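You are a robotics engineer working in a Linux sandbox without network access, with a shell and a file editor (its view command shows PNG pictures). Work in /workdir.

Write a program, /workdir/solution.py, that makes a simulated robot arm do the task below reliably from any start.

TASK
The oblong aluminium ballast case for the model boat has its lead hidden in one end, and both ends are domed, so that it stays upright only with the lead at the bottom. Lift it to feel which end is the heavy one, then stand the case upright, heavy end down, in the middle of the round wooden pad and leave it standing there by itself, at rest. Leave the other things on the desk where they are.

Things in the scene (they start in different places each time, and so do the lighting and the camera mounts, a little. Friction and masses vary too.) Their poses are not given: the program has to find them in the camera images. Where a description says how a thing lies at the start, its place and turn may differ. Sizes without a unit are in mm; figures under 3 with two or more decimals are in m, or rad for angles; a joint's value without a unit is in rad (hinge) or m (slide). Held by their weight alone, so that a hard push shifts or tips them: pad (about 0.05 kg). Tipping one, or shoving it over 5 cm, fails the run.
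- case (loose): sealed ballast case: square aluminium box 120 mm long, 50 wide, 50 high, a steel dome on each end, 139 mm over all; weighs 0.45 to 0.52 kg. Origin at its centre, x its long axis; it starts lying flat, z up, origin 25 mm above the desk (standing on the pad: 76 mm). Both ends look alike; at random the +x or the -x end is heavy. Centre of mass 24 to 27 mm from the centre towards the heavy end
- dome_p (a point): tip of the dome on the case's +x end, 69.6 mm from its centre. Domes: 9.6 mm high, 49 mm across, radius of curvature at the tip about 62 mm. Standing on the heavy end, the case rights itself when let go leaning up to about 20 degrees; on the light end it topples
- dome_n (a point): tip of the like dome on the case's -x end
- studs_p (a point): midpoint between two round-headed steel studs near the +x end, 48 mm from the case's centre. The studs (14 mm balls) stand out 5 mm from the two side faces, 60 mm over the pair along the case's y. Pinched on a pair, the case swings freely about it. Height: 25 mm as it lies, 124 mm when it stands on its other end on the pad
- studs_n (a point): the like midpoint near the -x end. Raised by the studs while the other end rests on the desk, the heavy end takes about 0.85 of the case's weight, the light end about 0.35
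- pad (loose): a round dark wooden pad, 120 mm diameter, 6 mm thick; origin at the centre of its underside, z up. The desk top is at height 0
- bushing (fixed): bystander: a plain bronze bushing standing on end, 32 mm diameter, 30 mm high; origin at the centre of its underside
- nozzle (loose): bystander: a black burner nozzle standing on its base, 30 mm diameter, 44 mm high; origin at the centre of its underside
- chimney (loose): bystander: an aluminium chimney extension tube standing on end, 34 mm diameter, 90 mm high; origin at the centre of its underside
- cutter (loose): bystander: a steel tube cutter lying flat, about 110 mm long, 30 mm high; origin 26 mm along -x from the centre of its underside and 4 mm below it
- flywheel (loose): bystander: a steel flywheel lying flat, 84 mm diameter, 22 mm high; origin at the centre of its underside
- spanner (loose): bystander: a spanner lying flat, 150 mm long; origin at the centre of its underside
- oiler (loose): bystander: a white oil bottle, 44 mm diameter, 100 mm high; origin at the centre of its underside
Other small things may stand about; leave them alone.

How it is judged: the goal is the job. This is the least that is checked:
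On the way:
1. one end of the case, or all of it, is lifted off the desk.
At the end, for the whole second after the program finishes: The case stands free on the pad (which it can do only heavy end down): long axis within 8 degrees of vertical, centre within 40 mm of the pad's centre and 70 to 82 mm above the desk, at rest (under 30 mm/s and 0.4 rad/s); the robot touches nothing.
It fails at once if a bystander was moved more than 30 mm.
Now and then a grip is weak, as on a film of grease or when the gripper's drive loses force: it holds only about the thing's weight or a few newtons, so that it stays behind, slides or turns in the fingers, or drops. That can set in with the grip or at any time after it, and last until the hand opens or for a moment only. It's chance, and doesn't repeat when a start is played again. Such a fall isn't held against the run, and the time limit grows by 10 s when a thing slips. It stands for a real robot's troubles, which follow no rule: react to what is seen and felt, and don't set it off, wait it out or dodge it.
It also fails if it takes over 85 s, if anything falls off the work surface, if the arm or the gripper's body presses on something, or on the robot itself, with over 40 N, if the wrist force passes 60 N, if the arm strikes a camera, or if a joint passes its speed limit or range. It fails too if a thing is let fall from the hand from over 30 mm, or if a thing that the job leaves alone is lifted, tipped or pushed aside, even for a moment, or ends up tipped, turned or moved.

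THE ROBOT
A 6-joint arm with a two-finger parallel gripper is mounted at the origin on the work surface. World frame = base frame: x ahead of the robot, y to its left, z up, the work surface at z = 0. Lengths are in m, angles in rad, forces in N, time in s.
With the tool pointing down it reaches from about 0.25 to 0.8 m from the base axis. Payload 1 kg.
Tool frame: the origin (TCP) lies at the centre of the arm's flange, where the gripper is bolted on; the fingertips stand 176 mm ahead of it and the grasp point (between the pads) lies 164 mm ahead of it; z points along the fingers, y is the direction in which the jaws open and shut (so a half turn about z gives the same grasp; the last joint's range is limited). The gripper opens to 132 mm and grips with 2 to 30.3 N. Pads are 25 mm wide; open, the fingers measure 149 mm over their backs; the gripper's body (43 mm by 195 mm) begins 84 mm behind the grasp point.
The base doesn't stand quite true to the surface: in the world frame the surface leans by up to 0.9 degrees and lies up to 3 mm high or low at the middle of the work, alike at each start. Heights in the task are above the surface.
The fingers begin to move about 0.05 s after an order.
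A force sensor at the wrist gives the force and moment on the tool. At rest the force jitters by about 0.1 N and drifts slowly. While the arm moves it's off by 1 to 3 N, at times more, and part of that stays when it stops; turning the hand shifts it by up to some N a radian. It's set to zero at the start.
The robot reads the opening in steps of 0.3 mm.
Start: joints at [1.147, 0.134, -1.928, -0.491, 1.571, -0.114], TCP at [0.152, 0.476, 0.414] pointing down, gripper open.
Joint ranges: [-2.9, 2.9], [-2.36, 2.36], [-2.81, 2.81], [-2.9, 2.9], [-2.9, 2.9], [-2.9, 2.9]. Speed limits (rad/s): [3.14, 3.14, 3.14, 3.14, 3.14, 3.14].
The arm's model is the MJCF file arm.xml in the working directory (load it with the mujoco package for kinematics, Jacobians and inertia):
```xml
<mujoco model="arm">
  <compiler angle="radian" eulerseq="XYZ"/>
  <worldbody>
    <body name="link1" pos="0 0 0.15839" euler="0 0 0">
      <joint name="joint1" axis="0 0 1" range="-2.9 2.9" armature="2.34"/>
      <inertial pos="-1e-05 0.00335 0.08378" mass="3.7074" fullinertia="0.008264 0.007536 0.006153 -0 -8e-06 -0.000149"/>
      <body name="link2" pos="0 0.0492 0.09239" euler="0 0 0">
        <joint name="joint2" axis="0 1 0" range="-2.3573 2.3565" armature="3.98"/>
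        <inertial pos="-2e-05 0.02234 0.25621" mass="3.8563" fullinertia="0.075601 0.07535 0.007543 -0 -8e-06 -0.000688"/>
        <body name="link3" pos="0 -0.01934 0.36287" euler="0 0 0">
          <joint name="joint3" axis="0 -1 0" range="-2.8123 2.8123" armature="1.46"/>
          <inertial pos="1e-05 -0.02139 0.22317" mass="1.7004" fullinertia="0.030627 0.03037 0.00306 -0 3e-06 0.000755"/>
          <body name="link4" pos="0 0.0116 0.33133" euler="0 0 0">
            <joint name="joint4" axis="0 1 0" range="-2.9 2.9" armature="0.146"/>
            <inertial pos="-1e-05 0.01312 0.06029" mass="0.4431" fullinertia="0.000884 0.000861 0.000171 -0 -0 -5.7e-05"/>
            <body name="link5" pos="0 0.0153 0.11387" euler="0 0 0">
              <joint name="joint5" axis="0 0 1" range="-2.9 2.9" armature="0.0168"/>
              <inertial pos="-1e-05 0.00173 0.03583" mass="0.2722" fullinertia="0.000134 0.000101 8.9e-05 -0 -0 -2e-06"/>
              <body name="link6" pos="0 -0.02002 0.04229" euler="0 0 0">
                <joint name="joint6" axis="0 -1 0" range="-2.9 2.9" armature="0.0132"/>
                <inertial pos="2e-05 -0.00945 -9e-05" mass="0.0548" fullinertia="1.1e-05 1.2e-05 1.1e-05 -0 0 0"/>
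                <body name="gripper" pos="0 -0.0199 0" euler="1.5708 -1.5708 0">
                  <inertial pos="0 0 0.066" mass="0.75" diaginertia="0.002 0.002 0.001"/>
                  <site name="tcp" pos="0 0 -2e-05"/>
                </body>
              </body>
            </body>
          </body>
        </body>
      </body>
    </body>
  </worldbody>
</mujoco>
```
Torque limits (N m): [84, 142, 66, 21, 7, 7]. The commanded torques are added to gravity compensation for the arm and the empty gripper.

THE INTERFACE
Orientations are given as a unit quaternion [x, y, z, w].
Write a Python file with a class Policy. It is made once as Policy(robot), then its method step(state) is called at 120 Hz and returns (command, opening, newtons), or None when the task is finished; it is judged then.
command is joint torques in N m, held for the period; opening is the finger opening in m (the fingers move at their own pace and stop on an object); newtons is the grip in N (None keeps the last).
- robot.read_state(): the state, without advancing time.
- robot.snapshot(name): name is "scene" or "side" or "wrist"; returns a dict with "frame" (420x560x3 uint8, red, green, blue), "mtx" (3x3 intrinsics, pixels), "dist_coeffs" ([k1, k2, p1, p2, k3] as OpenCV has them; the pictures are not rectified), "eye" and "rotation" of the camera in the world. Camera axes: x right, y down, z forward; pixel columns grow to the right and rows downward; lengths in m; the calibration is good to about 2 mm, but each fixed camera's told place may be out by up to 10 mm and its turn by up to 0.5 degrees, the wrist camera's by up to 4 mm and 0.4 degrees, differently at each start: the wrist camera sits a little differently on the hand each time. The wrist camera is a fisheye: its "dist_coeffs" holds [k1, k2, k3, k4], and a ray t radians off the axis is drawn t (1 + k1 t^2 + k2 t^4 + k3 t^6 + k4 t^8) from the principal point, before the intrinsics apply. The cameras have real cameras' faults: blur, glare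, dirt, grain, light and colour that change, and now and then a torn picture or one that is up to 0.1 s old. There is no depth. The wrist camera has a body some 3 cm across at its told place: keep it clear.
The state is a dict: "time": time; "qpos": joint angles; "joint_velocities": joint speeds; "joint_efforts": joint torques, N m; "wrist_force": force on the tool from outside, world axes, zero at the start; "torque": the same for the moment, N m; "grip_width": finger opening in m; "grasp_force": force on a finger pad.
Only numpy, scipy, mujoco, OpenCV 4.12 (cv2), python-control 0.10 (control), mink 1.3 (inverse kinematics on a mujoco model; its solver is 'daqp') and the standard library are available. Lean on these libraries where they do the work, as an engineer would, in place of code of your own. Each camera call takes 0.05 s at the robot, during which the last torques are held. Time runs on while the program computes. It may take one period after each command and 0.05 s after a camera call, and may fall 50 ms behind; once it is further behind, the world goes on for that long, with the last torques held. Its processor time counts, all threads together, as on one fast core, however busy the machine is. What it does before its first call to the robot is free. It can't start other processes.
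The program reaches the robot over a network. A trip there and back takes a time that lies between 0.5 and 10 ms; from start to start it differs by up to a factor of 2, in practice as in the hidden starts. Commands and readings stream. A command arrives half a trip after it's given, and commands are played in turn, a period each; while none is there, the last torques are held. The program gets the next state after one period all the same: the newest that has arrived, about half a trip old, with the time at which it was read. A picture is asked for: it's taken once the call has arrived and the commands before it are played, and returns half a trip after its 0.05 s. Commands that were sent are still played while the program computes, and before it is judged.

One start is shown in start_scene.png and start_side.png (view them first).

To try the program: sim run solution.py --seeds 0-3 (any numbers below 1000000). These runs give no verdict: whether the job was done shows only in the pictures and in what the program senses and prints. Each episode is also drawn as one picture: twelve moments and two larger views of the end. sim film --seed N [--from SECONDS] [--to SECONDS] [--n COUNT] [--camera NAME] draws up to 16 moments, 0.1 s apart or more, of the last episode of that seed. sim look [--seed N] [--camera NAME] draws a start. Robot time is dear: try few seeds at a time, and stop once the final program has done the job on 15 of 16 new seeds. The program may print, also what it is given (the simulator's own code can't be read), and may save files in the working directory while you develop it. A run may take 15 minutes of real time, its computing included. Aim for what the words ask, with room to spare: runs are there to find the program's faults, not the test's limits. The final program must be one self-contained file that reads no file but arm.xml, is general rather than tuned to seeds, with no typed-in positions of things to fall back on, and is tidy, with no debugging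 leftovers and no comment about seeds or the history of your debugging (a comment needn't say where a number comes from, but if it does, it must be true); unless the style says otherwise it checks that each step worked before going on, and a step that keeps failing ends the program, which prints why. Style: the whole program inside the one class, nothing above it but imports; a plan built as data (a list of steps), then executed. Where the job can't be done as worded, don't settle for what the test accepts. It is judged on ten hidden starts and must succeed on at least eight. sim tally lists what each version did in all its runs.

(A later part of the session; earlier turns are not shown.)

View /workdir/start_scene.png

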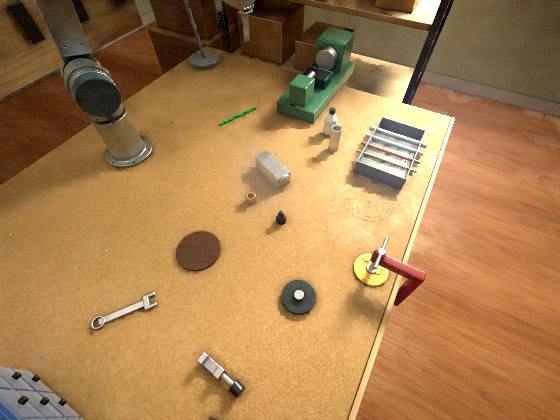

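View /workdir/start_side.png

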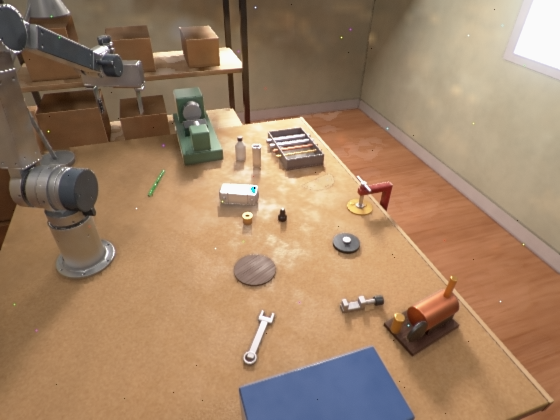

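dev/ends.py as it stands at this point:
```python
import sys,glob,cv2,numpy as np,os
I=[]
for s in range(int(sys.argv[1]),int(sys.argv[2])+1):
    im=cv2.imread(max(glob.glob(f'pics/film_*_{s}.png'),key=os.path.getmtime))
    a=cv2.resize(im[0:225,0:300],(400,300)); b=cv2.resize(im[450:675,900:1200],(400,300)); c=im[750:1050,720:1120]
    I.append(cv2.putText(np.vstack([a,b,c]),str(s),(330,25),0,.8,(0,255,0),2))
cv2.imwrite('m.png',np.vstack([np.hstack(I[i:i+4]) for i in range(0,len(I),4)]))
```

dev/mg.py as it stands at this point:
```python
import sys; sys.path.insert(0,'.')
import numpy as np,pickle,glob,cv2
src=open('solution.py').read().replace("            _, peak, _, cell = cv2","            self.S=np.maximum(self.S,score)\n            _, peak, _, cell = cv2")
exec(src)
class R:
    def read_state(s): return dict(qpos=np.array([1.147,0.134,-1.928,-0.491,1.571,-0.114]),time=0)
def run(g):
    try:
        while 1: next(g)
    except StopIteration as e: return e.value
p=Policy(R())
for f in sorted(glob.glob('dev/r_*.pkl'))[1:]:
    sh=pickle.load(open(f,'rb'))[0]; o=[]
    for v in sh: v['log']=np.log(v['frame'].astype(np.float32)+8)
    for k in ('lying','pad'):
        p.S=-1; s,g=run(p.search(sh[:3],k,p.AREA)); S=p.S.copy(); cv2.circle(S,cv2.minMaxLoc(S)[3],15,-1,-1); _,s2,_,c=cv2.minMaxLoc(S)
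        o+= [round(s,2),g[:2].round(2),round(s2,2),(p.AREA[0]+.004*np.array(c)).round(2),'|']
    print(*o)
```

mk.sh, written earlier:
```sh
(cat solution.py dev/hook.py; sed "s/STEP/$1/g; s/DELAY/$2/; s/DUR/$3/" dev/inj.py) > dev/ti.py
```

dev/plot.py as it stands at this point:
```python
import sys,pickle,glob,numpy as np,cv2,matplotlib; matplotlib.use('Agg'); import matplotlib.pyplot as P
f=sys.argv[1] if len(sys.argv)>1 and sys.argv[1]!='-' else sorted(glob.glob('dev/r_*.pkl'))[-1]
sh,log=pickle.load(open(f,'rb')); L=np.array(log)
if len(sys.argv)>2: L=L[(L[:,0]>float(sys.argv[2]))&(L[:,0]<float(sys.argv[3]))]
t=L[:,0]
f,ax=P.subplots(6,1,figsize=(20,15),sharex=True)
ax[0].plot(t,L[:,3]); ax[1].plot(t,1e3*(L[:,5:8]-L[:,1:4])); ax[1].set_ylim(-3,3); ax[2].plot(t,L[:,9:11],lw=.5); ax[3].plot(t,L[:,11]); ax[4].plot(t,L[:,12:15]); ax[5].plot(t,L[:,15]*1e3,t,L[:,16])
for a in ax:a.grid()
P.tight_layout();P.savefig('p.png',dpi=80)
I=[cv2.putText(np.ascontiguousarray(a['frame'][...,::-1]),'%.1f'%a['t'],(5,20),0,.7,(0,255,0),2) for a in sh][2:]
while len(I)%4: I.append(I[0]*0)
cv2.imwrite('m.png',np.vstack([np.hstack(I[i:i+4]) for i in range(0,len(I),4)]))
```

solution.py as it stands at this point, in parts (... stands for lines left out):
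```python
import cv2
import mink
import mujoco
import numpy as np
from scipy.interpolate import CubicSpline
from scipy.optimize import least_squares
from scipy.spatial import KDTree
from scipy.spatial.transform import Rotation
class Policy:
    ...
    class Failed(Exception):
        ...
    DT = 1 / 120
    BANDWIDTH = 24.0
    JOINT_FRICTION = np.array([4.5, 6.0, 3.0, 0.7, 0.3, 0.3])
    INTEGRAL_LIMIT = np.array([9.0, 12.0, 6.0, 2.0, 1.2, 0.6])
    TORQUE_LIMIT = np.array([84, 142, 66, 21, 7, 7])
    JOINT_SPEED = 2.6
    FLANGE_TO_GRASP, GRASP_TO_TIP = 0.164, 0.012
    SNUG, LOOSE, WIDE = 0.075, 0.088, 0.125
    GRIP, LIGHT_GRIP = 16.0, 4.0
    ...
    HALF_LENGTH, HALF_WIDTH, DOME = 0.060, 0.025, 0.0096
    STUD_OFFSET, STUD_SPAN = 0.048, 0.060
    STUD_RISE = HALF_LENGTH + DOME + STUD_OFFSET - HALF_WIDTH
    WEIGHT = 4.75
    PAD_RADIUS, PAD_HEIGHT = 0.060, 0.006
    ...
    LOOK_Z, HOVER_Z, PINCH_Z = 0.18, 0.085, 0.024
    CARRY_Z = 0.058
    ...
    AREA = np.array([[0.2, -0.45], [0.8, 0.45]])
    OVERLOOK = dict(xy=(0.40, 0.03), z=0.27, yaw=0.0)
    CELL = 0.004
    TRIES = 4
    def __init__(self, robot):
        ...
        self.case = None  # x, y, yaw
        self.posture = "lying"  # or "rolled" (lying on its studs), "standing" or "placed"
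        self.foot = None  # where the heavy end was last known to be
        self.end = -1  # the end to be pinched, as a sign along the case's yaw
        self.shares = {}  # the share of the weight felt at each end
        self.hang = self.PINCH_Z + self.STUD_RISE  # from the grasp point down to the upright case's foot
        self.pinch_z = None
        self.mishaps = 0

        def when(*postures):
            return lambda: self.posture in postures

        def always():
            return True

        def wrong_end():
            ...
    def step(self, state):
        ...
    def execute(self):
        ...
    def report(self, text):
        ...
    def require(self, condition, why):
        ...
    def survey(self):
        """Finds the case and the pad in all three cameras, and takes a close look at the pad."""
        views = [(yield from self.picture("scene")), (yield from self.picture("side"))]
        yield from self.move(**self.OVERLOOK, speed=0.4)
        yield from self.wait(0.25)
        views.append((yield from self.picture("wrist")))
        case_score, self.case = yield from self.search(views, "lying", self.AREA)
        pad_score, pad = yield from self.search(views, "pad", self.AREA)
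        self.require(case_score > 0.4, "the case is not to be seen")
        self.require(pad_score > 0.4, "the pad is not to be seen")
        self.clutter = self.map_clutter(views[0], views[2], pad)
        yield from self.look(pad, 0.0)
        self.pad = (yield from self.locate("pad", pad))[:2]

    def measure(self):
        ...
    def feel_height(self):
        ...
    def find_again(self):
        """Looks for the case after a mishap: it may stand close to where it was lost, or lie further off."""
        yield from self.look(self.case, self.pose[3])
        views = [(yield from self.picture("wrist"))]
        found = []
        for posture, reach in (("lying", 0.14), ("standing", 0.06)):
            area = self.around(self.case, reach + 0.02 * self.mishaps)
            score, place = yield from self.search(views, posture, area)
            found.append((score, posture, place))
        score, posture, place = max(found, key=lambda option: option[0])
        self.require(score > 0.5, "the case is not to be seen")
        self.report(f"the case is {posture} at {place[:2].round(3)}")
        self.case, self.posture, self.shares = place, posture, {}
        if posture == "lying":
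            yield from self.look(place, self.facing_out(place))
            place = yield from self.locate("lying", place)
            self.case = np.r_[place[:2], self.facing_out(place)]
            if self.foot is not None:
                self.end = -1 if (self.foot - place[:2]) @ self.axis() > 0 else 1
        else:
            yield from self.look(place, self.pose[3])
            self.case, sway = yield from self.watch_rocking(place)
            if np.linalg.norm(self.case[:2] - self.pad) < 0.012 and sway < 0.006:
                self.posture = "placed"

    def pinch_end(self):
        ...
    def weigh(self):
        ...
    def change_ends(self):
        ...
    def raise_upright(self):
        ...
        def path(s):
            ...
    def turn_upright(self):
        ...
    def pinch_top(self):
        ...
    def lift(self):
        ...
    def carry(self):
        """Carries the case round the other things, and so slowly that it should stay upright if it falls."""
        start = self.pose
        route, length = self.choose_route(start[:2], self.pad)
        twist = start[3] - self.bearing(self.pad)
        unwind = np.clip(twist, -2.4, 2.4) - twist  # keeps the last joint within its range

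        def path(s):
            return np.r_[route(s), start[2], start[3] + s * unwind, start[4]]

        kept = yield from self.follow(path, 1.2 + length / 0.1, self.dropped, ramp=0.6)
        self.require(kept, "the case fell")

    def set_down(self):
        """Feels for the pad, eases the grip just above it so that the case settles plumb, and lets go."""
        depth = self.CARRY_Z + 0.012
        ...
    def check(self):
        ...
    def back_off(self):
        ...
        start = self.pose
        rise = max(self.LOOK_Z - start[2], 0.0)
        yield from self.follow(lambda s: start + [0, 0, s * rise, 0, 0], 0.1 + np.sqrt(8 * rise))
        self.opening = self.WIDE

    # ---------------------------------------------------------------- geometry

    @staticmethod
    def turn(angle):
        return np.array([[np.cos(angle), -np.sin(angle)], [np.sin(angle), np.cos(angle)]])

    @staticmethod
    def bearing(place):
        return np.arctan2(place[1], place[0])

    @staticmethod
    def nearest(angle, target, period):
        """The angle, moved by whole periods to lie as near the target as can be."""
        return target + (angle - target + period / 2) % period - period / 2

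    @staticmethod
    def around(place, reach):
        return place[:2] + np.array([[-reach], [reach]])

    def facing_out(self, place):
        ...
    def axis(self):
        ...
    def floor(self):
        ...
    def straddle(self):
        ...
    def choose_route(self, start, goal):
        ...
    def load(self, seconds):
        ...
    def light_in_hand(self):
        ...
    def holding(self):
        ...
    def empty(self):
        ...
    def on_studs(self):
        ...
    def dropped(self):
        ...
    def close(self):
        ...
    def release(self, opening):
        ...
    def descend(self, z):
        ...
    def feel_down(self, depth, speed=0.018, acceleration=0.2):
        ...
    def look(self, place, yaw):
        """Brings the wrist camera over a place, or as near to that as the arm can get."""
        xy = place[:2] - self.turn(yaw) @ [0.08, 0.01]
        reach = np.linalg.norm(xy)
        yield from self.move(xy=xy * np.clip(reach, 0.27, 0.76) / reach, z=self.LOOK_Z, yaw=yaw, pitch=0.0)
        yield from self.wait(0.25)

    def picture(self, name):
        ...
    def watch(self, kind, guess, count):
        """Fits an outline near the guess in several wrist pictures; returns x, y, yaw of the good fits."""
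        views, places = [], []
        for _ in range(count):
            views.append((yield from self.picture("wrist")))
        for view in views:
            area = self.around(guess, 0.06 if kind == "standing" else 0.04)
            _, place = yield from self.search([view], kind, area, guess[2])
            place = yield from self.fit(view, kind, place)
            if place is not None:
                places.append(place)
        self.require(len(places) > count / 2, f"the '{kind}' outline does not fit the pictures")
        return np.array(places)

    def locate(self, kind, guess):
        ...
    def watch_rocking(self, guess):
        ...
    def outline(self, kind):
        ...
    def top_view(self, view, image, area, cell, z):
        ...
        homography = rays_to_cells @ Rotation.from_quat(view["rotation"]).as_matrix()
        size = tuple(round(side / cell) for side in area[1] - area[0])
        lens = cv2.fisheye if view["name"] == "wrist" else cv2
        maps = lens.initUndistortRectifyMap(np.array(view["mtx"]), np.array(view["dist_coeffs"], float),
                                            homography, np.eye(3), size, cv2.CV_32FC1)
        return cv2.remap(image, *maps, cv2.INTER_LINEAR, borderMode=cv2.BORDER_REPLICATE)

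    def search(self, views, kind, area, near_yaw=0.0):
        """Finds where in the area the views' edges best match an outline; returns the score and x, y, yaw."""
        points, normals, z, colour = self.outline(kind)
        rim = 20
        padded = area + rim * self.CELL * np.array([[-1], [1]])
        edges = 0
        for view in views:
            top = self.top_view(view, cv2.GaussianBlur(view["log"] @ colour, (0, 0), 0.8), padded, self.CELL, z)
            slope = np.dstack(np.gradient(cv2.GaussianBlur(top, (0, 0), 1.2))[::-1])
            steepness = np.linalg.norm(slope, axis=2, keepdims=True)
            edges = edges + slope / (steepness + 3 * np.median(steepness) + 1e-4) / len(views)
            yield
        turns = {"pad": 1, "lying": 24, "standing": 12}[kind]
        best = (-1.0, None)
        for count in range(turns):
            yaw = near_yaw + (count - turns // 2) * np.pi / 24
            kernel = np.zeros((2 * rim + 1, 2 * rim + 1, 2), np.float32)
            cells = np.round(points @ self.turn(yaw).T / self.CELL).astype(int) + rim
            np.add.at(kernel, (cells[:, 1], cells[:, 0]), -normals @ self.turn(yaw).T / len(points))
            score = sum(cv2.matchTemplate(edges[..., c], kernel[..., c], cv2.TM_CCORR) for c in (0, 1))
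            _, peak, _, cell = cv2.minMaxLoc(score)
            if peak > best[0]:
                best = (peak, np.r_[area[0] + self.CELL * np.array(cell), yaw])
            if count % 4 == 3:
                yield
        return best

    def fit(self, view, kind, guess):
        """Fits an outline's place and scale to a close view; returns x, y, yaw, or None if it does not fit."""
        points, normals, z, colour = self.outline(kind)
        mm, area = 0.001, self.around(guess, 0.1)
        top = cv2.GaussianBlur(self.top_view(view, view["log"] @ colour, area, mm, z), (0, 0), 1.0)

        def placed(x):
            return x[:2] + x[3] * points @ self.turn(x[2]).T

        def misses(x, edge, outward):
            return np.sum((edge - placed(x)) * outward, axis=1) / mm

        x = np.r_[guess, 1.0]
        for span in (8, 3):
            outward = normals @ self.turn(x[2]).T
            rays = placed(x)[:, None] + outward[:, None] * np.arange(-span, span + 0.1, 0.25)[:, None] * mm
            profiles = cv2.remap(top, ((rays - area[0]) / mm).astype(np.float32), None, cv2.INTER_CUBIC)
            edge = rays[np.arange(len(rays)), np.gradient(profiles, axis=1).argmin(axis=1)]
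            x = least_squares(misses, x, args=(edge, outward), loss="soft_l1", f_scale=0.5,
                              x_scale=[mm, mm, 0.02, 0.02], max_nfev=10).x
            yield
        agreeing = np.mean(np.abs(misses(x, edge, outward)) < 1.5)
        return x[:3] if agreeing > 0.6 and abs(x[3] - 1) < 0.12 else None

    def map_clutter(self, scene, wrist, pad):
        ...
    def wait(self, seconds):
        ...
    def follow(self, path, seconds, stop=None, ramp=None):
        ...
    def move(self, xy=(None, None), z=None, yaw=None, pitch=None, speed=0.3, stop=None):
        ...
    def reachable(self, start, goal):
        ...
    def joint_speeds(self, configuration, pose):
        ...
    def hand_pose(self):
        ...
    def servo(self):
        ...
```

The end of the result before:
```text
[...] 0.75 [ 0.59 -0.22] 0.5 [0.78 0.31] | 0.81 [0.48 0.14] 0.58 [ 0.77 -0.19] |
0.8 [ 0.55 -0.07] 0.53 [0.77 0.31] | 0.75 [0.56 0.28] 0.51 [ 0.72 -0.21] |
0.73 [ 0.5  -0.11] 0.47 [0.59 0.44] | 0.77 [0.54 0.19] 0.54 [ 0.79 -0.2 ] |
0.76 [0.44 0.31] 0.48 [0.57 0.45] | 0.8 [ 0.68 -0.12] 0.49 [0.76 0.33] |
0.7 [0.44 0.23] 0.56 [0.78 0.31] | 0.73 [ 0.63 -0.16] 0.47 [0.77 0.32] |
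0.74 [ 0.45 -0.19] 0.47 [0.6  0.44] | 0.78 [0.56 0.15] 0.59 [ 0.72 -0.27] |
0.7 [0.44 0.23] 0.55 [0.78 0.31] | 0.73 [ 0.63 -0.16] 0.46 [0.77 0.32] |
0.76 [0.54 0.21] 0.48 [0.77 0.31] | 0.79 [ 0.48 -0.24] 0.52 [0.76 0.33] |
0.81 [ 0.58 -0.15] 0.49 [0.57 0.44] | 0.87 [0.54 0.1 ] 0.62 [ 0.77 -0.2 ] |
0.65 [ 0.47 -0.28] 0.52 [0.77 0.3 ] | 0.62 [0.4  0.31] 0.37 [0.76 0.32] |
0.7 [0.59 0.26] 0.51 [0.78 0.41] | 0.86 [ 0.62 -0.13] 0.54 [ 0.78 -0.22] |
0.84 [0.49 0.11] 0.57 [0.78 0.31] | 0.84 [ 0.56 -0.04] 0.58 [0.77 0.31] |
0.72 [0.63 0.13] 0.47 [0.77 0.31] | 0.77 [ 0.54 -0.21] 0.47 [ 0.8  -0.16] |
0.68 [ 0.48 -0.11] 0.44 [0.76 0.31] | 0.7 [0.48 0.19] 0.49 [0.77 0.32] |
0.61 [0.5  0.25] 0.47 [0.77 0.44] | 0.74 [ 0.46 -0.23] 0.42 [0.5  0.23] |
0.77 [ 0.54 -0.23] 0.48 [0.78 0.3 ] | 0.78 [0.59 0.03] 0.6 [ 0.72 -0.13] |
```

```bash
cd /workdir && python - <<'EOF'
s=open('solution.py').read()
def rep(a,b):
    global s
    assert s.count(a)==1,(a,s.count(a)); s=s.replace(a,b)
rep('''        agreeing = np.mean(np.abs(misses(x, edge, outward)) < 1.5)
''','''        tolerance = 2.5 if kind == "pad" else 1.5  # the dark pad's rim blends with its shadow
        agreeing = np.mean(np.abs(misses(x, edge, outward)) < tolerance)
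''')
rep('''            _, place = yield from self.search([view], kind, area, guess[2])
''','''            score, place = yield from self.search([view], kind, area, guess[2])
''')
rep("            if place is not None:\n","            if score > 0.5 and place is not None:\n")
open('solution.py','w').write(s)
EOF
sim run solution.py --seeds 300-307 | grep -v drawn; python dev/ends.py 300 307
```

View /workdir/m.png

```text
seed 300: ran (46.55 s)
  peaks (forces smoothed over 0.04 s; joint_speed as a share of its limit): {'wrist_N': 5.21, 'joint_speed': 0.84}
  printed:
     18.5 s: this end takes 0.86 of the weight
     25.6 s: this end takes 0.30 of the weight
     43.9 s: the top is 6.2 mm off the pad's middle and sways by 3.8 mm
     45.2 s: the top is 6.5 mm off the pad's middle and sways by 2.6 mm
     45.2 s: done
seed 301: ran (38.51 s)
  peaks (forces smoothed over 0.04 s; joint_speed as a share of its limit): {'wrist_N': 5.57, 'joint_speed': 0.67}
  printed:
     18.2 s: this end takes 0.31 of the weight
     37.2 s: the top is 5.7 mm off the pad's middle and sways by 2.8 mm
     37.2 s: done
seed 302: ran (35.75 s)
  peaks (forces smoothed over 0.04 s; joint_speed as a share of its limit): {'wrist_N': 5.25, 'joint_speed': 0.71}
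  printed:
     17.6 s: this end takes 0.31 of the weight
     34.5 s: the top is 6.1 mm off the pad's middle and sways by 2.4 mm
     34.5 s: done
seed 303: ran (40.88 s)
  peaks (forces smoothed over 0.04 s; joint_speed as a share of its limit): {'wrist_N': 6.87, 'joint_speed': 0.7}
  printed:
     18.4 s: this end takes 0.36 of the weight
     39.6 s: the top is 4.9 mm off the pad's middle and sways by 2.3 mm
     39.6 s: done
seed 304: ran (37.88 s)
  peaks (forces smoothed over 0.04 s; joint_speed as a share of its limit): {'wrist_N': 5.4, 'joint_speed': 0.69}
  printed:
     17.4 s: this end takes 0.37 of the weight
     36.6 s: the top is 5.5 mm off the pad's middle and sways by 2.1 mm
     36.6 s: done
seed 305: ran (42.39 s)
  peaks (forces smoothed over 0.04 s; joint_speed as a share of its limit): {'wrist_N': 1.08, 'joint_speed': 0.68}
  printed:
     10.4 s: step 'measure' failed: the 'lying' outline does not fit the pictures
     20.5 s: step 'measure' failed: the 'lying' outline does not fit the pictures
     30.6 s: step 'measure' failed: the 'lying' outline does not fit the pictures
     40.7 s: step 'measure' failed: the 'lying' outline does not fit the pictures
     41.1 s: giving up: step 'measure' failed 4 times
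seed 306: ran (38.91 s)
  peaks (forces smoothed over 0.04 s; joint_speed as a share of its limit): {'wrist_N': 5.51, 'joint_speed': 0.69}
  printed:
     18.1 s: this end takes 0.32 of the weight
     37.6 s: the top is 5.5 mm off the pad's middle and sways by 1.4 mm
     37.6 s: done
seed 307: ran (40.77 s)
  peaks (forces smoothed over 0.04 s; joint_speed as a share of its limit): {'wrist_N': 6.12, 'joint_speed': 0.74}
  printed:
     17.4 s: this end takes 0.84 of the weight
     24.0 s: this end takes 0.38 of the weight
     39.5 s: the top is 3.1 mm off the pad's middle and sways by 1.3 mm
     39.5 s: done
8 run
```

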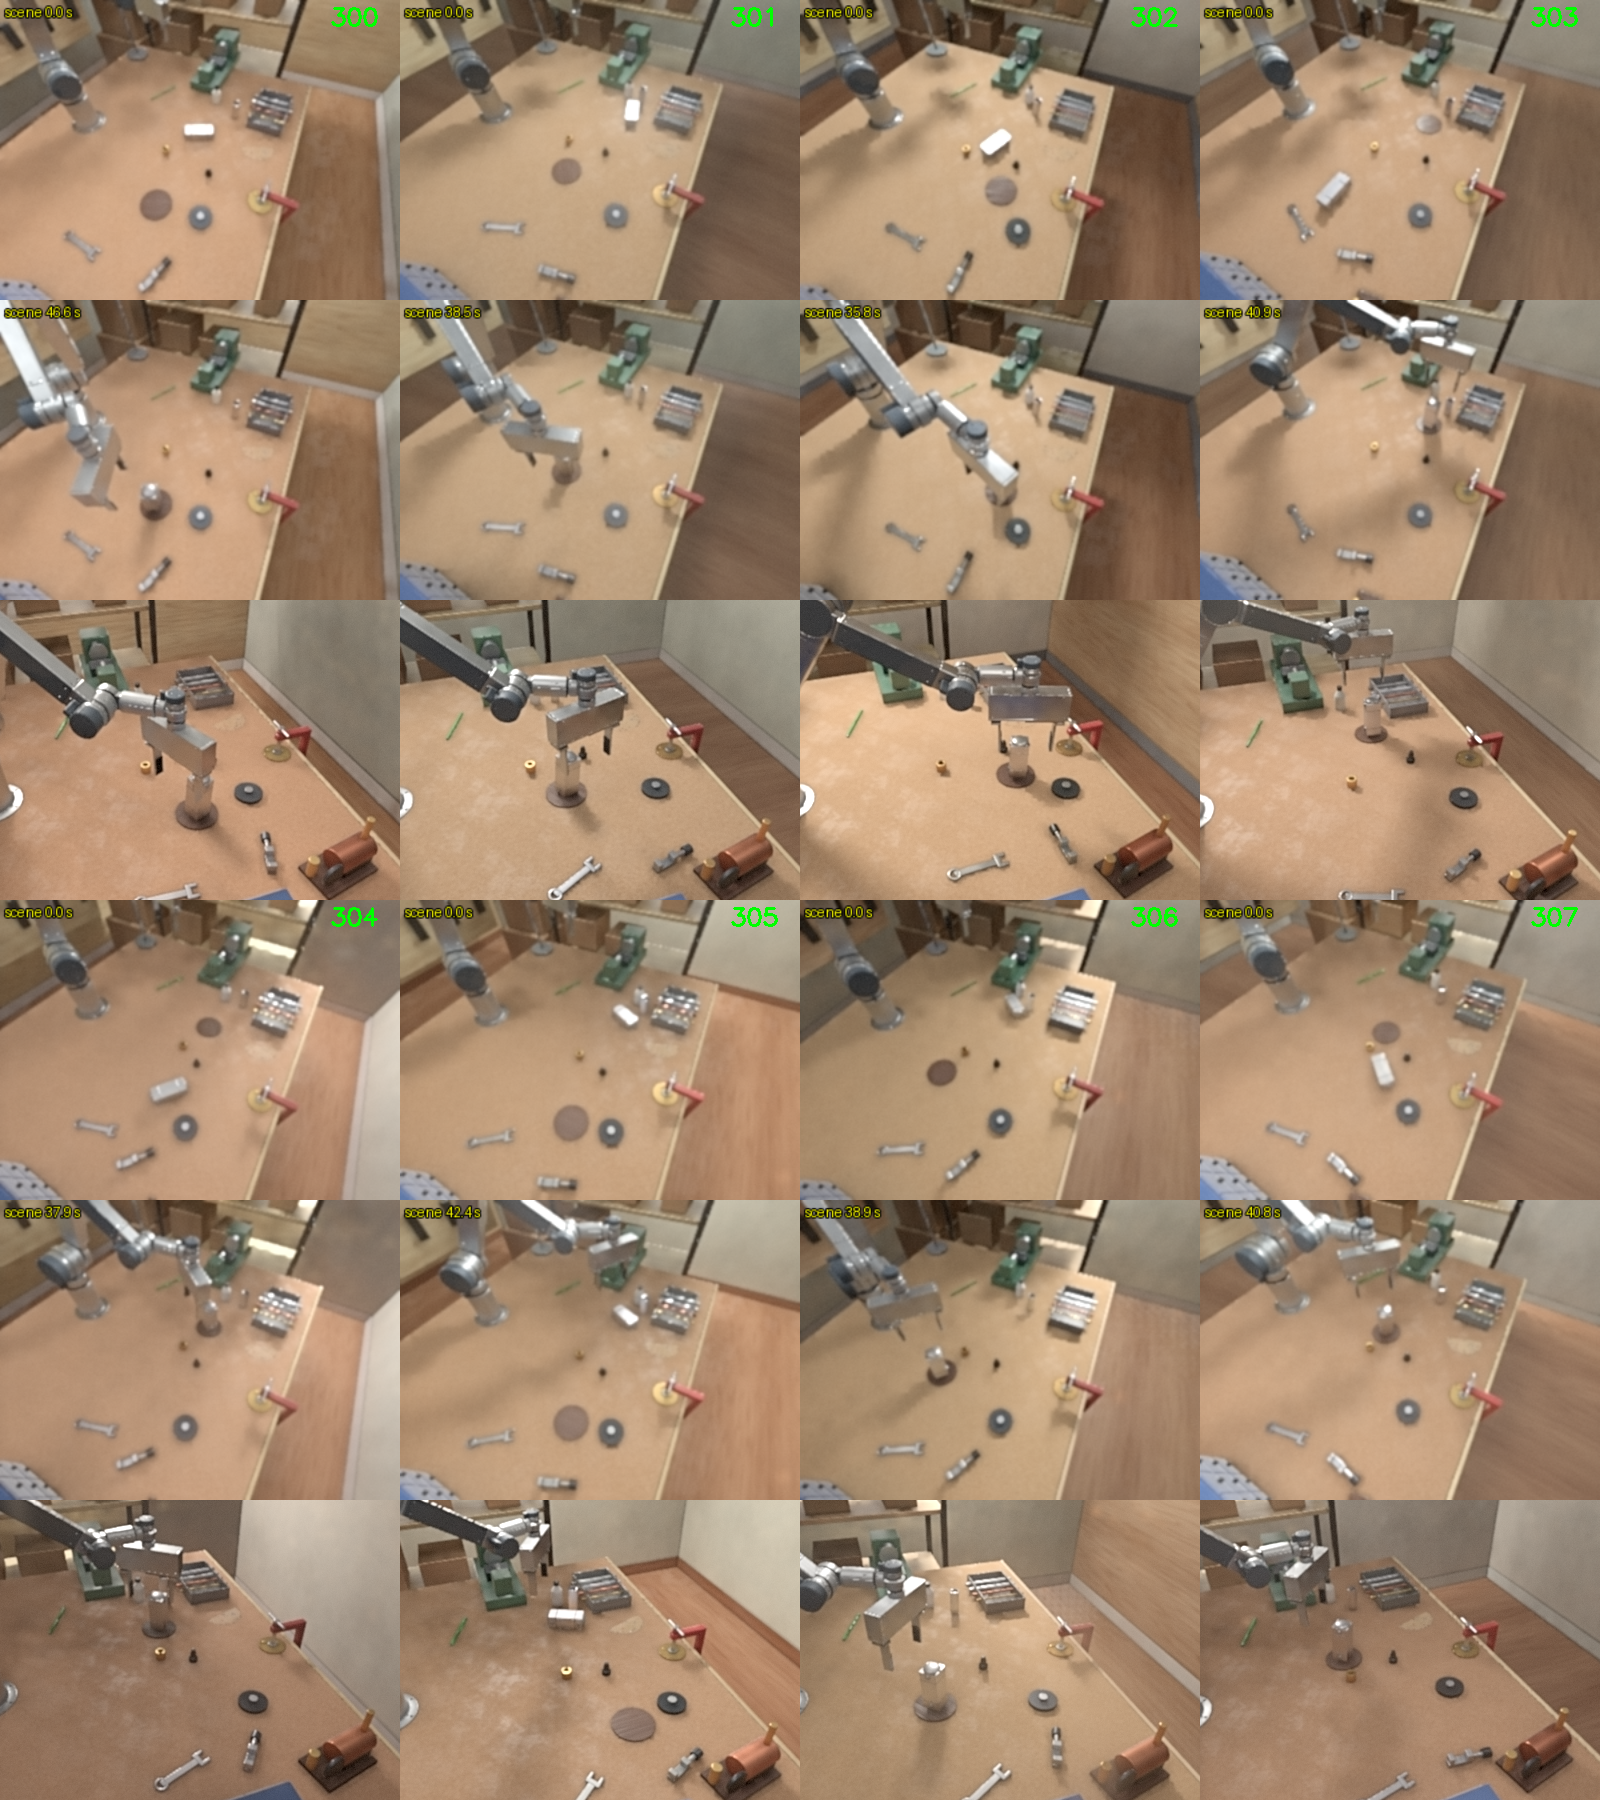

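```bash
cd /workdir && (cat solution.py dev/hook.py; printf '\n_B3=Policy\nclass Policy(_B3):\n    TRIES=1\n    def __init__(s,r):\n        super().__init__(r); s.plan=s.plan[:2]\n') > dev/ts.py; sim run dev/ts.py --seeds 305
cat > dev/cf.py <<'EOF'
import sys; sys.path.insert(0,'.')
import numpy as np,pickle,glob,cv2
src=open('solution.py').read().replace("        return x[:3] if agreeing","        self.dbg=(x,agreeing,top,(edge-area[0])/mm,area,z)\n        return x[:3] if agreeing")
exec(src)
class R:
    def read_state(s): return dict(qpos=np.array([1.147,0.134,-1.928,-0.491,1.571,-0.114]),time=0)
def run(g):
    try:
        while 1: next(g)
    except StopIteration as e: return e.value
p=Policy(R()); T=[]
f=sorted(glob.glob('dev/r_*.pkl'))[-1]
sh=pickle.load(open(f,'rb'))[0]
for v in sh: v['log']=np.log(v['frame'].astype(np.float32)+8)
cs,g=run(p.search(sh[:3],'lying',p.AREA)); print(cs,g)
for v in sh[6::3]:
    s2,g2=run(p.search([v],'lying',p.around(g,.04),g[2])); run(p.fit(v,'lying',g2)); x,a,top,e,area,z=p.dbg; print(s2,g2,x,a)
    c=cv2.resize(p.top_view(v,v['frame'],area,.001,z)[...,::-1],(560,560)); t=cv2.cvtColor(cv2.resize(cv2.normalize(top,None,0,255,cv2.NORM_MINMAX).astype(np.uint8),(560,560)),cv2.COLOR_GRAY2BGR)
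    for q in e: cv2.circle(t,tuple(int(k) for k in (q+.5)*2.8),2,(0,0,255),-1)
    T.append(np.hstack([cv2.resize(v['frame'][...,::-1],(747,560)),c,t]))
cv2.imwrite('m.png',np.vstack(T))
EOF
python dev/cf.py
```

View /workdir/m.png

```text
seed 305: ran (12.08 s)
  peaks (forces smoothed over 0.04 s; joint_speed as a share of its limit): {'wrist_N': 0.86, 'joint_speed': 0.68}
  printed:
     10.4 s: step 'measure' failed: the 'lying' outline does not fit the pictures
     10.8 s: giving up: step 'measure' failed 1 times
    saved dev/r_1799216987_4330.pkl
seed 305 drawn, picture: /workdir/pics/film_55_305.png
1 run
0.5695961713790894 [ 0.596       0.246      -0.39269908]
0.8765028715133667 [ 0.604       0.25       -0.39269908] [ 0.60311408  0.25078268 -0.4450699   0.99644755] 1.0
0.48109176754951477 [ 0.6         0.254      -0.39269908] [ 0.601442    0.25221784 -0.44450771  0.98843311] 0.9821428571428571
```

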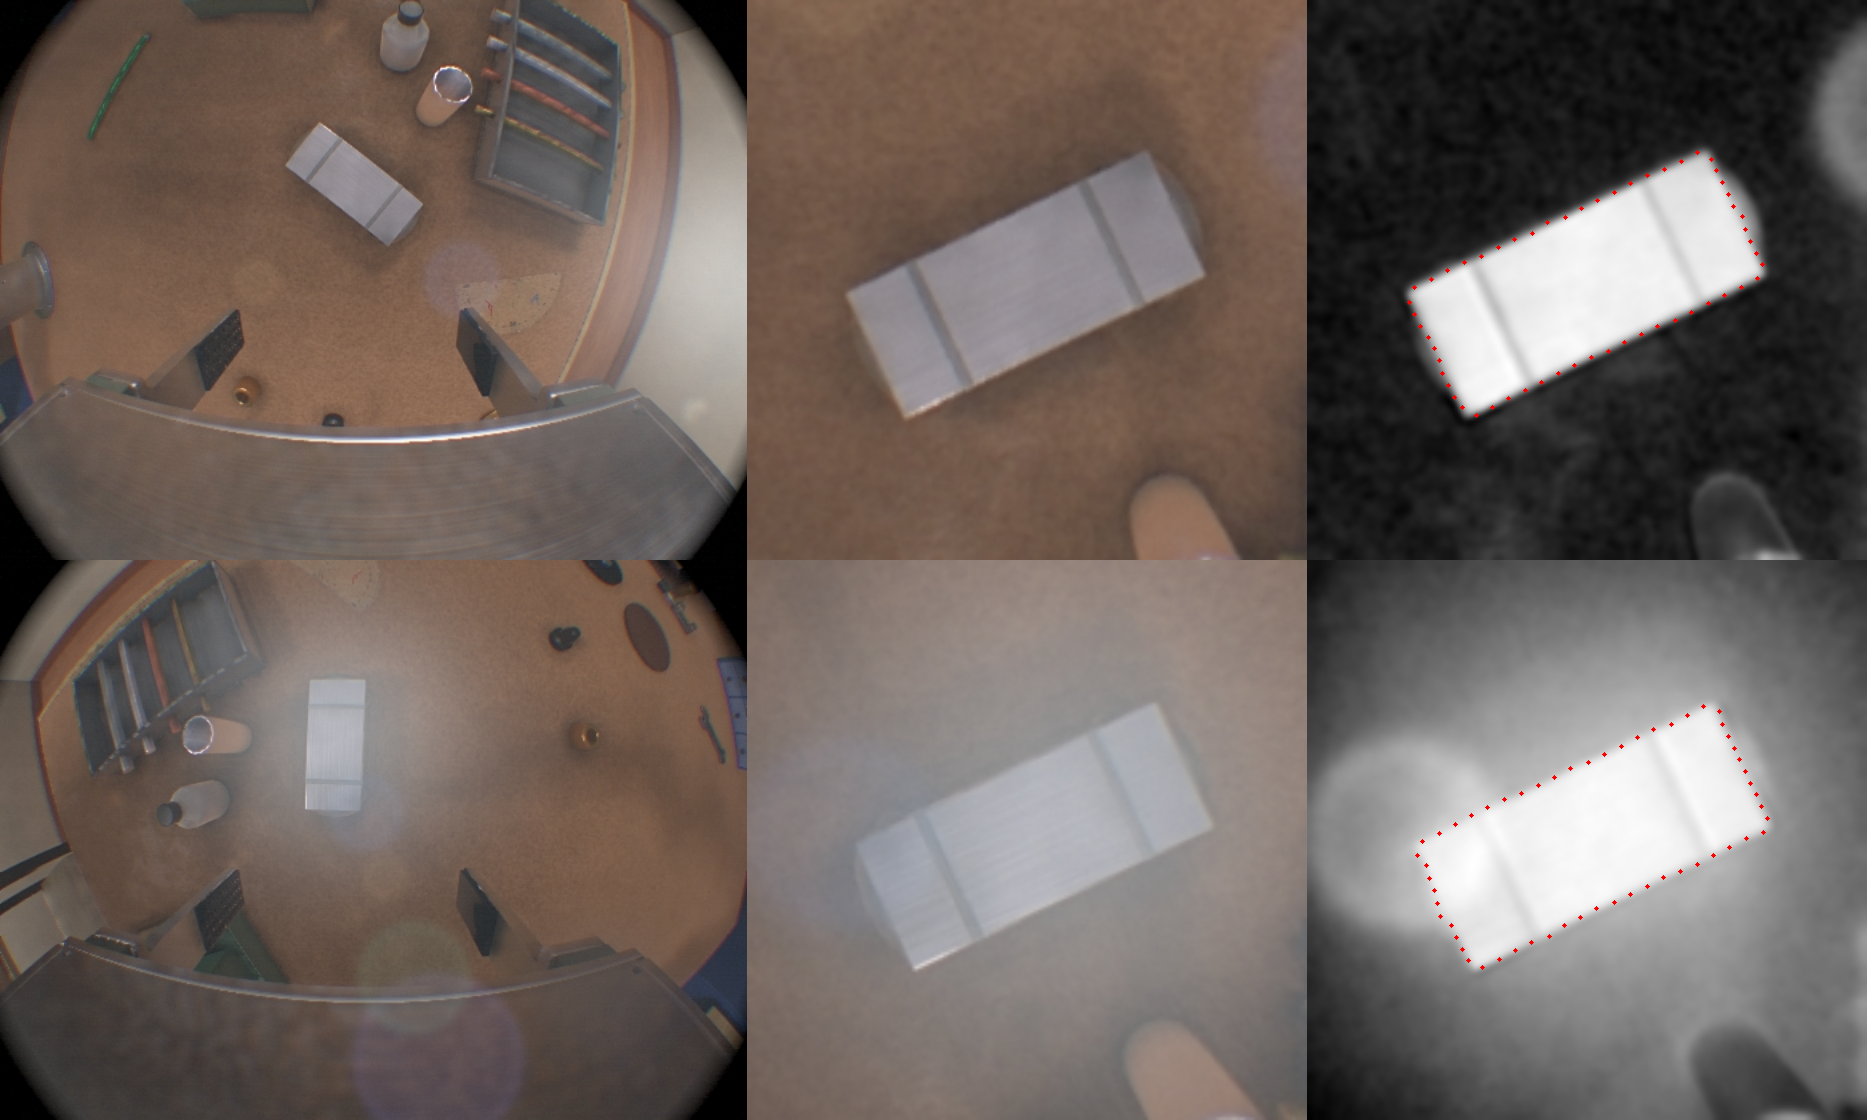

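```bash
cd /workdir && python dev/mg.py | tail -1; python - <<'EOF'
s=open('solution.py').read()
def rep(a,b):
    global s
    assert s.count(a)==1,(a,s.count(a)); s=s.replace(a,b)
rep('''            slope = np.dstack(np.gradient(cv2.GaussianBlur(top, (0, 0), 1.2))[::-1])
''','''            slope = np.dstack(np.gradient(cv2.GaussianBlur(top, (0, 0), 1.2))[::-1])
            slope -= self.background(slope)
''')
rep('''    def search(self''','''    @staticmethod
    def background(field):
        """The smooth part of a field, such as glare adds, with the sharp edges left out."""
        coarse = cv2.medianBlur(np.ascontiguousarray(field[::3, ::3, 0]), 5), \\
            cv2.medianBlur(np.ascontiguousarray(field[::3, ::3, 1]), 5)
        return cv2.resize(np.dstack(coarse), field.shape[1::-1])

    def search(self''')
rep('''        coarse = cv2.medianBlur(np.ascontiguousarray(field[::3, ::3, 0]), 5), \\
            cv2.medianBlur(np.ascontiguousarray(field[::3, ::3, 1]), 5)
''','''        coarse = [cv2.medianBlur(field[::3, ::3, c].copy(), 5) for c in (0, 1)]
''')
rep("if score > 0.5 and place","if score > 0.3 and place")
open('solution.py','w').write(s)
EOF
python dev/mg.py; python dev/cf.py
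```

```text
0.57 [0.6  0.25] 0.33 [0.6  0.38] | 0.78 [ 0.63 -0.27] 0.55 [ 0.77 -0.24] |
0.72 [0.48 0.06] 0.44 [0.77 0.31] | 0.9 [ 0.6  -0.06] 0.5 [ 0.78 -0.2 ] |
0.81 [0.44 0.1 ] 0.45 [0.55 0.4 ] | 0.84 [ 0.57 -0.2 ] 0.44 [ 0.8  -0.19] |
0.76 [ 0.59 -0.22] 0.45 [0.78 0.31] | 0.8 [0.48 0.14] 0.49 [ 0.78 -0.18] |
0.8 [ 0.55 -0.07] 0.47 [0.77 0.31] | 0.71 [0.56 0.28] 0.36 [ 0.73 -0.2 ] |
0.73 [ 0.5  -0.11] 0.44 [0.59 0.44] | 0.76 [0.54 0.19] 0.42 [ 0.8  -0.19] |
0.76 [0.44 0.31] 0.45 [0.57 0.45] | 0.81 [ 0.68 -0.12] 0.33 [0.76 0.34] |
0.64 [0.44 0.23] 0.51 [0.78 0.31] | 0.7 [ 0.63 -0.16] 0.35 [ 0.77 -0.27] |
0.66 [ 0.45 -0.19] 0.45 [0.6  0.44] | 0.72 [0.56 0.15] 0.51 [ 0.72 -0.27] |
0.64 [0.44 0.23] 0.5 [0.78 0.31] | 0.7 [ 0.63 -0.16] 0.35 [ 0.77 -0.27] |
0.75 [0.54 0.21] 0.36 [0.77 0.31] | 0.75 [ 0.48 -0.24] 0.43 [ 0.79 -0.19] |
0.82 [ 0.58 -0.15] 0.46 [0.57 0.44] | 0.89 [0.54 0.1 ] 0.52 [ 0.77 -0.2 ] |
0.66 [ 0.47 -0.28] 0.47 [0.77 0.3 ] | 0.6 [0.4  0.31] 0.25 [ 0.78 -0.15] |
0.66 [0.59 0.26] 0.44 [0.78 0.41] | 0.88 [ 0.62 -0.13] 0.42 [ 0.76 -0.22] |
0.84 [0.49 0.11] 0.51 [0.78 0.31] | 0.83 [ 0.56 -0.04] 0.46 [ 0.73 -0.17] |
0.67 [0.63 0.13] 0.36 [0.77 0.31] | 0.73 [ 0.54 -0.21] 0.37 [ 0.8  -0.16] |
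0.66 [ 0.48 -0.11] 0.41 [0.75 0.31] | 0.7 [0.48 0.19] 0.36 [ 0.77 -0.18] |
0.58 [0.5  0.25] 0.46 [0.77 0.44] | 0.69 [ 0.46 -0.23] 0.36 [ 0.72 -0.16] |
0.78 [ 0.54 -0.23] 0.42 [0.76 0.41] | 0.78 [0.59 0.03] 0.5 [ 0.72 -0.13] |
0.48 [0.6  0.24] 0.32 [0.6  0.38] | 0.75 [ 0.63 -0.27] 0.46 [ 0.77 -0.25] |
0.47707220911979675 [ 0.596       0.242      -0.39269908]
0.8833355903625488 [ 0.604       0.25       -0.39269908] [ 0.60311408  0.25078268 -0.4450699   0.99644755] 1.0
0.6794590950012207 [ 0.6         0.254      -0.39269908] [ 0.601442    0.25221784 -0.44450771  0.98843311] 0.9821428571428571
```

```bash
cd /workdir && python - <<'EOF'
s=open('solution.py').read()
def rep(a,b):
    global s
    assert s.count(a)==1,(a,s.count(a)); s=s.replace(a,b)
rep("        self.mishaps = 0\n","        self.mishaps = 0\n        self.doubts = []  # outline and place of each match that a close look did not bear out\n")
rep('case_score > 0.4','case_score > 0.25'); rep('pad_score > 0.4','pad_score > 0.25')
rep('self.search(views, "lying", self.AREA)','self.search(views, "lying", self.AREA, self.doubts)')
rep('self.search(views, "pad", self.AREA)','self.search(views, "pad", self.AREA, self.doubts)')
rep('self.search(views, posture, area)','self.search(views, posture, area, self.doubts)')
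rep('self.search([view], kind, area, guess[2])','self.search([view], kind, area, near_yaw=guess[2])')
rep('''        self.require(score > 0.5, "the case is not to be seen")
        self.report(f"the case is {posture} at {place[:2].round(3)}")
        self.case, self.posture, self.shares = place, posture, {}
''','''        self.require(score > 0.35, "the case is not to be seen")
        self.report(f"the case seems to be {posture} at {place[:2].round(3)}")
        self.posture, self.shares = posture, {}
''')
rep('''        """Brings the wrist camera over a place, or as near to that as the arm can get."""
        xy = place[:2] - self.turn(yaw) @ [0.08, 0.01]
''','''        """Brings the wrist camera over a place; after a bad look a little aside, which moves the glare."""
        xy = place[:2] - self.turn(yaw) @ [0.08, 0.01]
        if self.doubts:
            xy = xy + self.turn(2.4 * len(self.doubts)) @ [0.03, 0]
''')
rep('''        self.require(len(places) > count / 2, f"the '{kind}' outline does not fit the pictures")
''','''        if len(places) <= count / 2:
            self.doubts.append((kind, guess[:2]))
            raise self.Failed(f"the '{kind}' outline does not fit the pictures")
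''')
rep('''    def search(self, views, kind, area, near_yaw=0.0):
        """Finds where in the area the views' edges best match an outline; returns the score and x, y, yaw."""
''','''    def search(self, views, kind, area, doubts=(), near_yaw=0.0):
        """Finds where in the area the views' edges best match an outline; returns the score and x, y, yaw.

        A match counts for less where the same outline has been doubted.
        """
''')
rep('''        turns = {"pad"''','''        grid = area[0] + self.CELL * np.dstack(np.indices(np.array(top.shape) - 2 * rim)[::-1])
        penalty = sum(0.08 * (np.linalg.norm(grid - xy, axis=2) < 0.05) for doubted, xy in doubts if doubted == kind)
        turns = {"pad"''')
rep("cv2.minMaxLoc(score)","cv2.minMaxLoc(score - penalty)")
open('solution.py','w').write(s)
EOF
cat > dev/tq.py <<'EOF'
import sys; sys.path.insert(0,'.')
import numpy as np,pickle,glob
from solution import Policy
class R:
    def read_state(s): return dict(qpos=np.array([1.147,0.134,-1.928,-0.491,1.571,-0.114]),time=0)
def run(g):
    try:
        while 1: next(g)
    except StopIteration as e: return e.value
p=Policy(R())
for f in sorted(glob.glob('dev/r_*.pkl'))[1:]:
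    sh=pickle.load(open(f,'rb'))[0]
    for v in sh: v['log']=np.log(v['frame'].astype(np.float32)+8)
    _,pad=run(p.search(sh[:3],'pad',p.AREA)); p.pad=pad[:2]; p.case=pad
    s,g=run(p.search(sh[:3],'lying',p.AREA)); s2,g2=run(p.search(sh[:3],'lying',p.AREA,[('lying',g[:2])]*4))
    v=sh[-1]; a,pl=run(p.search([v],'standing',p.around(pad,.08))); b,_=run(p.search([v],'lying',p.around(pad,.16)))
    print(round(s,2),round(s2,2),g2[:2].round(2),'| last view standing',round(a,2),run(p.fit(v,'standing',pl)) is not None,'lying',round(b,2))
EOF
python dev/tq.py; sim run solution.py --seeds 305; sh dev/mk.sh carry 2.0 0.2; sim run dev/ti.py --seeds 15;  sh dev/mk.sh carry 1.1 0.2; sed -i 's|1.2 + length / 0.1,|1.2 + length / (0.1 if self.mishaps else 0.3),|' dev/ti.py; sim run dev/ti.py --seeds 5
```

```text
0.72 0.44 [0.77 0.31] | last view standing 0.84 True lying 0.4
0.81 0.49 [0.44 0.1 ] | last view standing 0.85 True lying 0.38
0.76 0.45 [0.78 0.31] | last view standing 0.65 False lying 0.54
0.8 0.48 [ 0.55 -0.07] | last view standing 0.8 True lying 0.45
0.73 0.44 [0.59 0.44] | last view standing 0.6 True lying 0.32
0.76 0.45 [0.57 0.45] | last view standing 0.86 True lying 0.43
0.64 0.51 [0.78 0.31] | last view standing 0.27 True lying 0.41
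0.66 0.45 [0.6  0.44] | last view standing 0.88 True lying 0.4
0.64 0.5 [0.78 0.31] | last view standing 0.81 True lying 0.49
0.75 0.43 [0.54 0.21] | last view standing 0.86 True lying 0.44
0.82 0.5 [ 0.58 -0.15] | last view standing 0.85 True lying 0.45
0.66 0.47 [0.77 0.3 ] | last view standing 0.81 True lying 0.47
0.66 0.44 [0.78 0.41] | last view standing 0.83 True lying 0.47
0.84 0.52 [0.49 0.11] | last view standing 0.87 True lying 0.44
0.67 0.36 [0.77 0.31] | last view standing 0.8 True lying 0.38
0.66 0.41 [0.75 0.31] | last view standing 0.78 True lying 0.41
0.58 0.46 [0.77 0.44] | last view standing 0.85 True lying 0.38
0.78 0.46 [ 0.54 -0.23] | last view standing 0.46 False lying 0.33
0.48 0.32 [0.6  0.38] | last view standing 0.47 False lying 0.52
seed 305: ran (39.88 s)
  peaks (forces smoothed over 0.04 s; joint_speed as a share of its limit): {'wrist_N': 5.12, 'joint_speed': 0.68}
  printed:
     18.7 s: this end takes 0.34 of the weight
     38.6 s: the top is 4.6 mm off the pad's middle and sways by 1.1 mm
     38.6 s: done
seed 305 drawn, picture: /workdir/pics/film_56_305.png
1 run
seed 15: ran (45.36 s)
  peaks (forces smoothed over 0.04 s; joint_speed as a share of its limit): {'wrist_N': 5.55, 'joint_speed': 0.68}
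  printed:
     17.4 s: this end takes 0.33 of the weight
    INJECT at 23.7083 [0.636 0.111 0.177 1.309 0.   ]
     24.1 s: step 'carry' failed: the case fell
     26.2 s: the case seems to be standing at [0.637 0.144]
     44.1 s: the top is 4.8 mm off the pad's middle and sways by 3.0 mm
     44.1 s: done
    saved dev/r_1799217218_6431.pkl
seed 15 drawn, picture: /workdir/pics/film_57_15.png
1 run
seed 5: ran (55.69 s)
  peaks (forces smoothed over 0.04 s; joint_speed as a share of its limit): {'wrist_N': 5.77, 'joint_speed': 0.71}
  printed:
     18.5 s: this end takes 0.34 of the weight
    INJECT at 23.85 [0.528 0.087 0.176 0.725 0.   ]
     24.2 s: step 'carry' failed: the case fell
     26.4 s: the case seems to be lying at [ 0.598 -0.021]
     32.3 s: the case has rolled onto its studs
     53.1 s: the top is 10.7 mm off the pad's middle and sways by 3.7 mm
     54.4 s: the top is 10.6 mm off the pad's middle and sways by 2.8 mm
     54.4 s: done
    saved dev/r_1799217330_8605.pkl
seed 5 drawn, picture: /workdir/pics/film_58_5.png
1 run
```

```bash
cd /workdir && cat > dev/sq.py <<'EOF'
import sys; sys.path.insert(0,'.')
import numpy as np,pickle,glob,cv2
exec(open('solution.py').read().replace("        return x[:3] if agreeing","        self.dbg=(x,agreeing)\n        return x[:3] if agreeing"))
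class R:
    def read_state(s): return dict(qpos=np.array([1.147,0.134,-1.928,-0.491,1.571,-0.114]),time=0)
def run(g):
    try:
        while 1: next(g)
    except StopIteration as e: return e.value
p=Policy(R()); p.desk=.003; T=[]
for f in sorted(glob.glob('dev/r_*.pkl'))[1:]:
    sh=pickle.load(open(f,'rb'))[0]
    if len(sh)<20 or '20797' in f: continue
    for v in sh: v['log']=np.log(v['frame'].astype(np.float32)+8)
    _,pad=run(p.search(sh[:3],'pad',p.AREA)); p.pad=pad[:2]; p.case=pad; o=[]
    for v in sh[-8:]:
        a,pl=run(p.search([v],'standing',p.around(pad,.06))); run(p.fit(v,'standing',pl)); o.append('%.2f/%.2f'%(a,p.dbg[1]))
        if '11305' in f: T.append(v['frame'][...,::-1])
    print(f[-9:],*o)
cv2.imwrite('m.png',np.hstack(T[-3:]))
EOF
python dev/sq.py
```

View /workdir/m.png

```text
11302.pkl 0.82/0.95 0.83/0.95 0.83/0.97 0.82/0.93 0.81/0.93 0.82/0.88 0.82/0.93 0.83/0.93
11306.pkl 0.85/1.00 0.85/0.97 0.85/0.97 0.85/0.93 0.85/0.90 0.86/0.90 0.85/0.97 0.85/0.97
11305.pkl 0.64/0.93 0.64/0.97 0.63/0.97 0.64/0.95 0.64/0.93 0.64/0.93 0.63/0.47 0.64/0.97
11303.pkl 0.81/0.95 0.81/0.93 0.80/0.93 0.80/0.90 0.81/0.88 0.81/0.93 0.80/0.90 0.81/0.88
20798.pkl 0.63/1.00 0.64/0.95 0.62/0.97 0.62/0.93 0.61/0.97 0.60/0.95 0.61/0.95 0.61/0.97
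20800.pkl 0.86/0.95 0.85/0.93 0.86/0.93 0.86/0.90 0.85/0.93 0.86/0.90 0.85/0.93 0.85/1.00
31078.pkl 0.88/0.90 0.87/0.93 0.88/0.90 0.82/0.93 0.82/0.93 0.87/0.97 0.88/0.93 0.87/0.93
31080.pkl 0.82/0.93 0.81/0.93 0.80/0.88 0.81/0.93 0.80/0.93 0.80/0.90 0.81/0.97 0.81/0.95
_2934.pkl 0.87/0.90 0.86/0.97 0.86/0.93 0.86/0.90 0.86/0.90 0.87/0.90 0.87/0.95 0.87/0.93
_2935.pkl 0.85/1.00 0.85/1.00 0.85/0.90 0.85/0.90 0.85/0.90 0.85/0.90 0.85/1.00 0.85/1.00
_8473.pkl 0.80/0.95 0.79/0.90 0.80/0.95 0.80/0.95 0.80/1.00 0.80/0.95 0.80/0.95 0.79/0.95
10737.pkl 0.80/0.88 0.81/0.95 0.81/0.95 0.81/0.93 0.81/0.93 0.81/0.95 0.81/0.88 0.81/0.95
12383.pkl 0.86/0.93 0.86/0.93 0.86/0.93 0.86/0.90 0.86/0.95 0.85/0.97 0.86/0.95 0.86/0.97
15020.pkl 0.81/0.97 0.81/0.97 0.79/0.93 0.80/0.93 0.81/0.97 0.81/0.93 0.81/0.97 0.81/0.95
_2683.pkl 0.79/0.95 0.79/0.95 0.79/0.93 0.79/0.93 0.78/0.95 0.78/0.93 0.78/0.88 0.79/0.88
_2682.pkl 0.86/0.95 0.85/0.97 0.85/1.00 0.85/0.97 0.86/0.97 0.85/1.00 0.85/0.97 0.86/0.97
_6431.pkl 0.77/0.88 0.77/0.88 0.77/0.93 0.77/0.85 0.78/0.88 0.79/0.93 0.78/0.95 0.77/0.95
_8605.pkl 0.82/0.95 0.80/0.85 0.81/0.95 0.80/0.93 0.82/0.97 0.80/0.97 0.81/0.93 0.81/0.90
```

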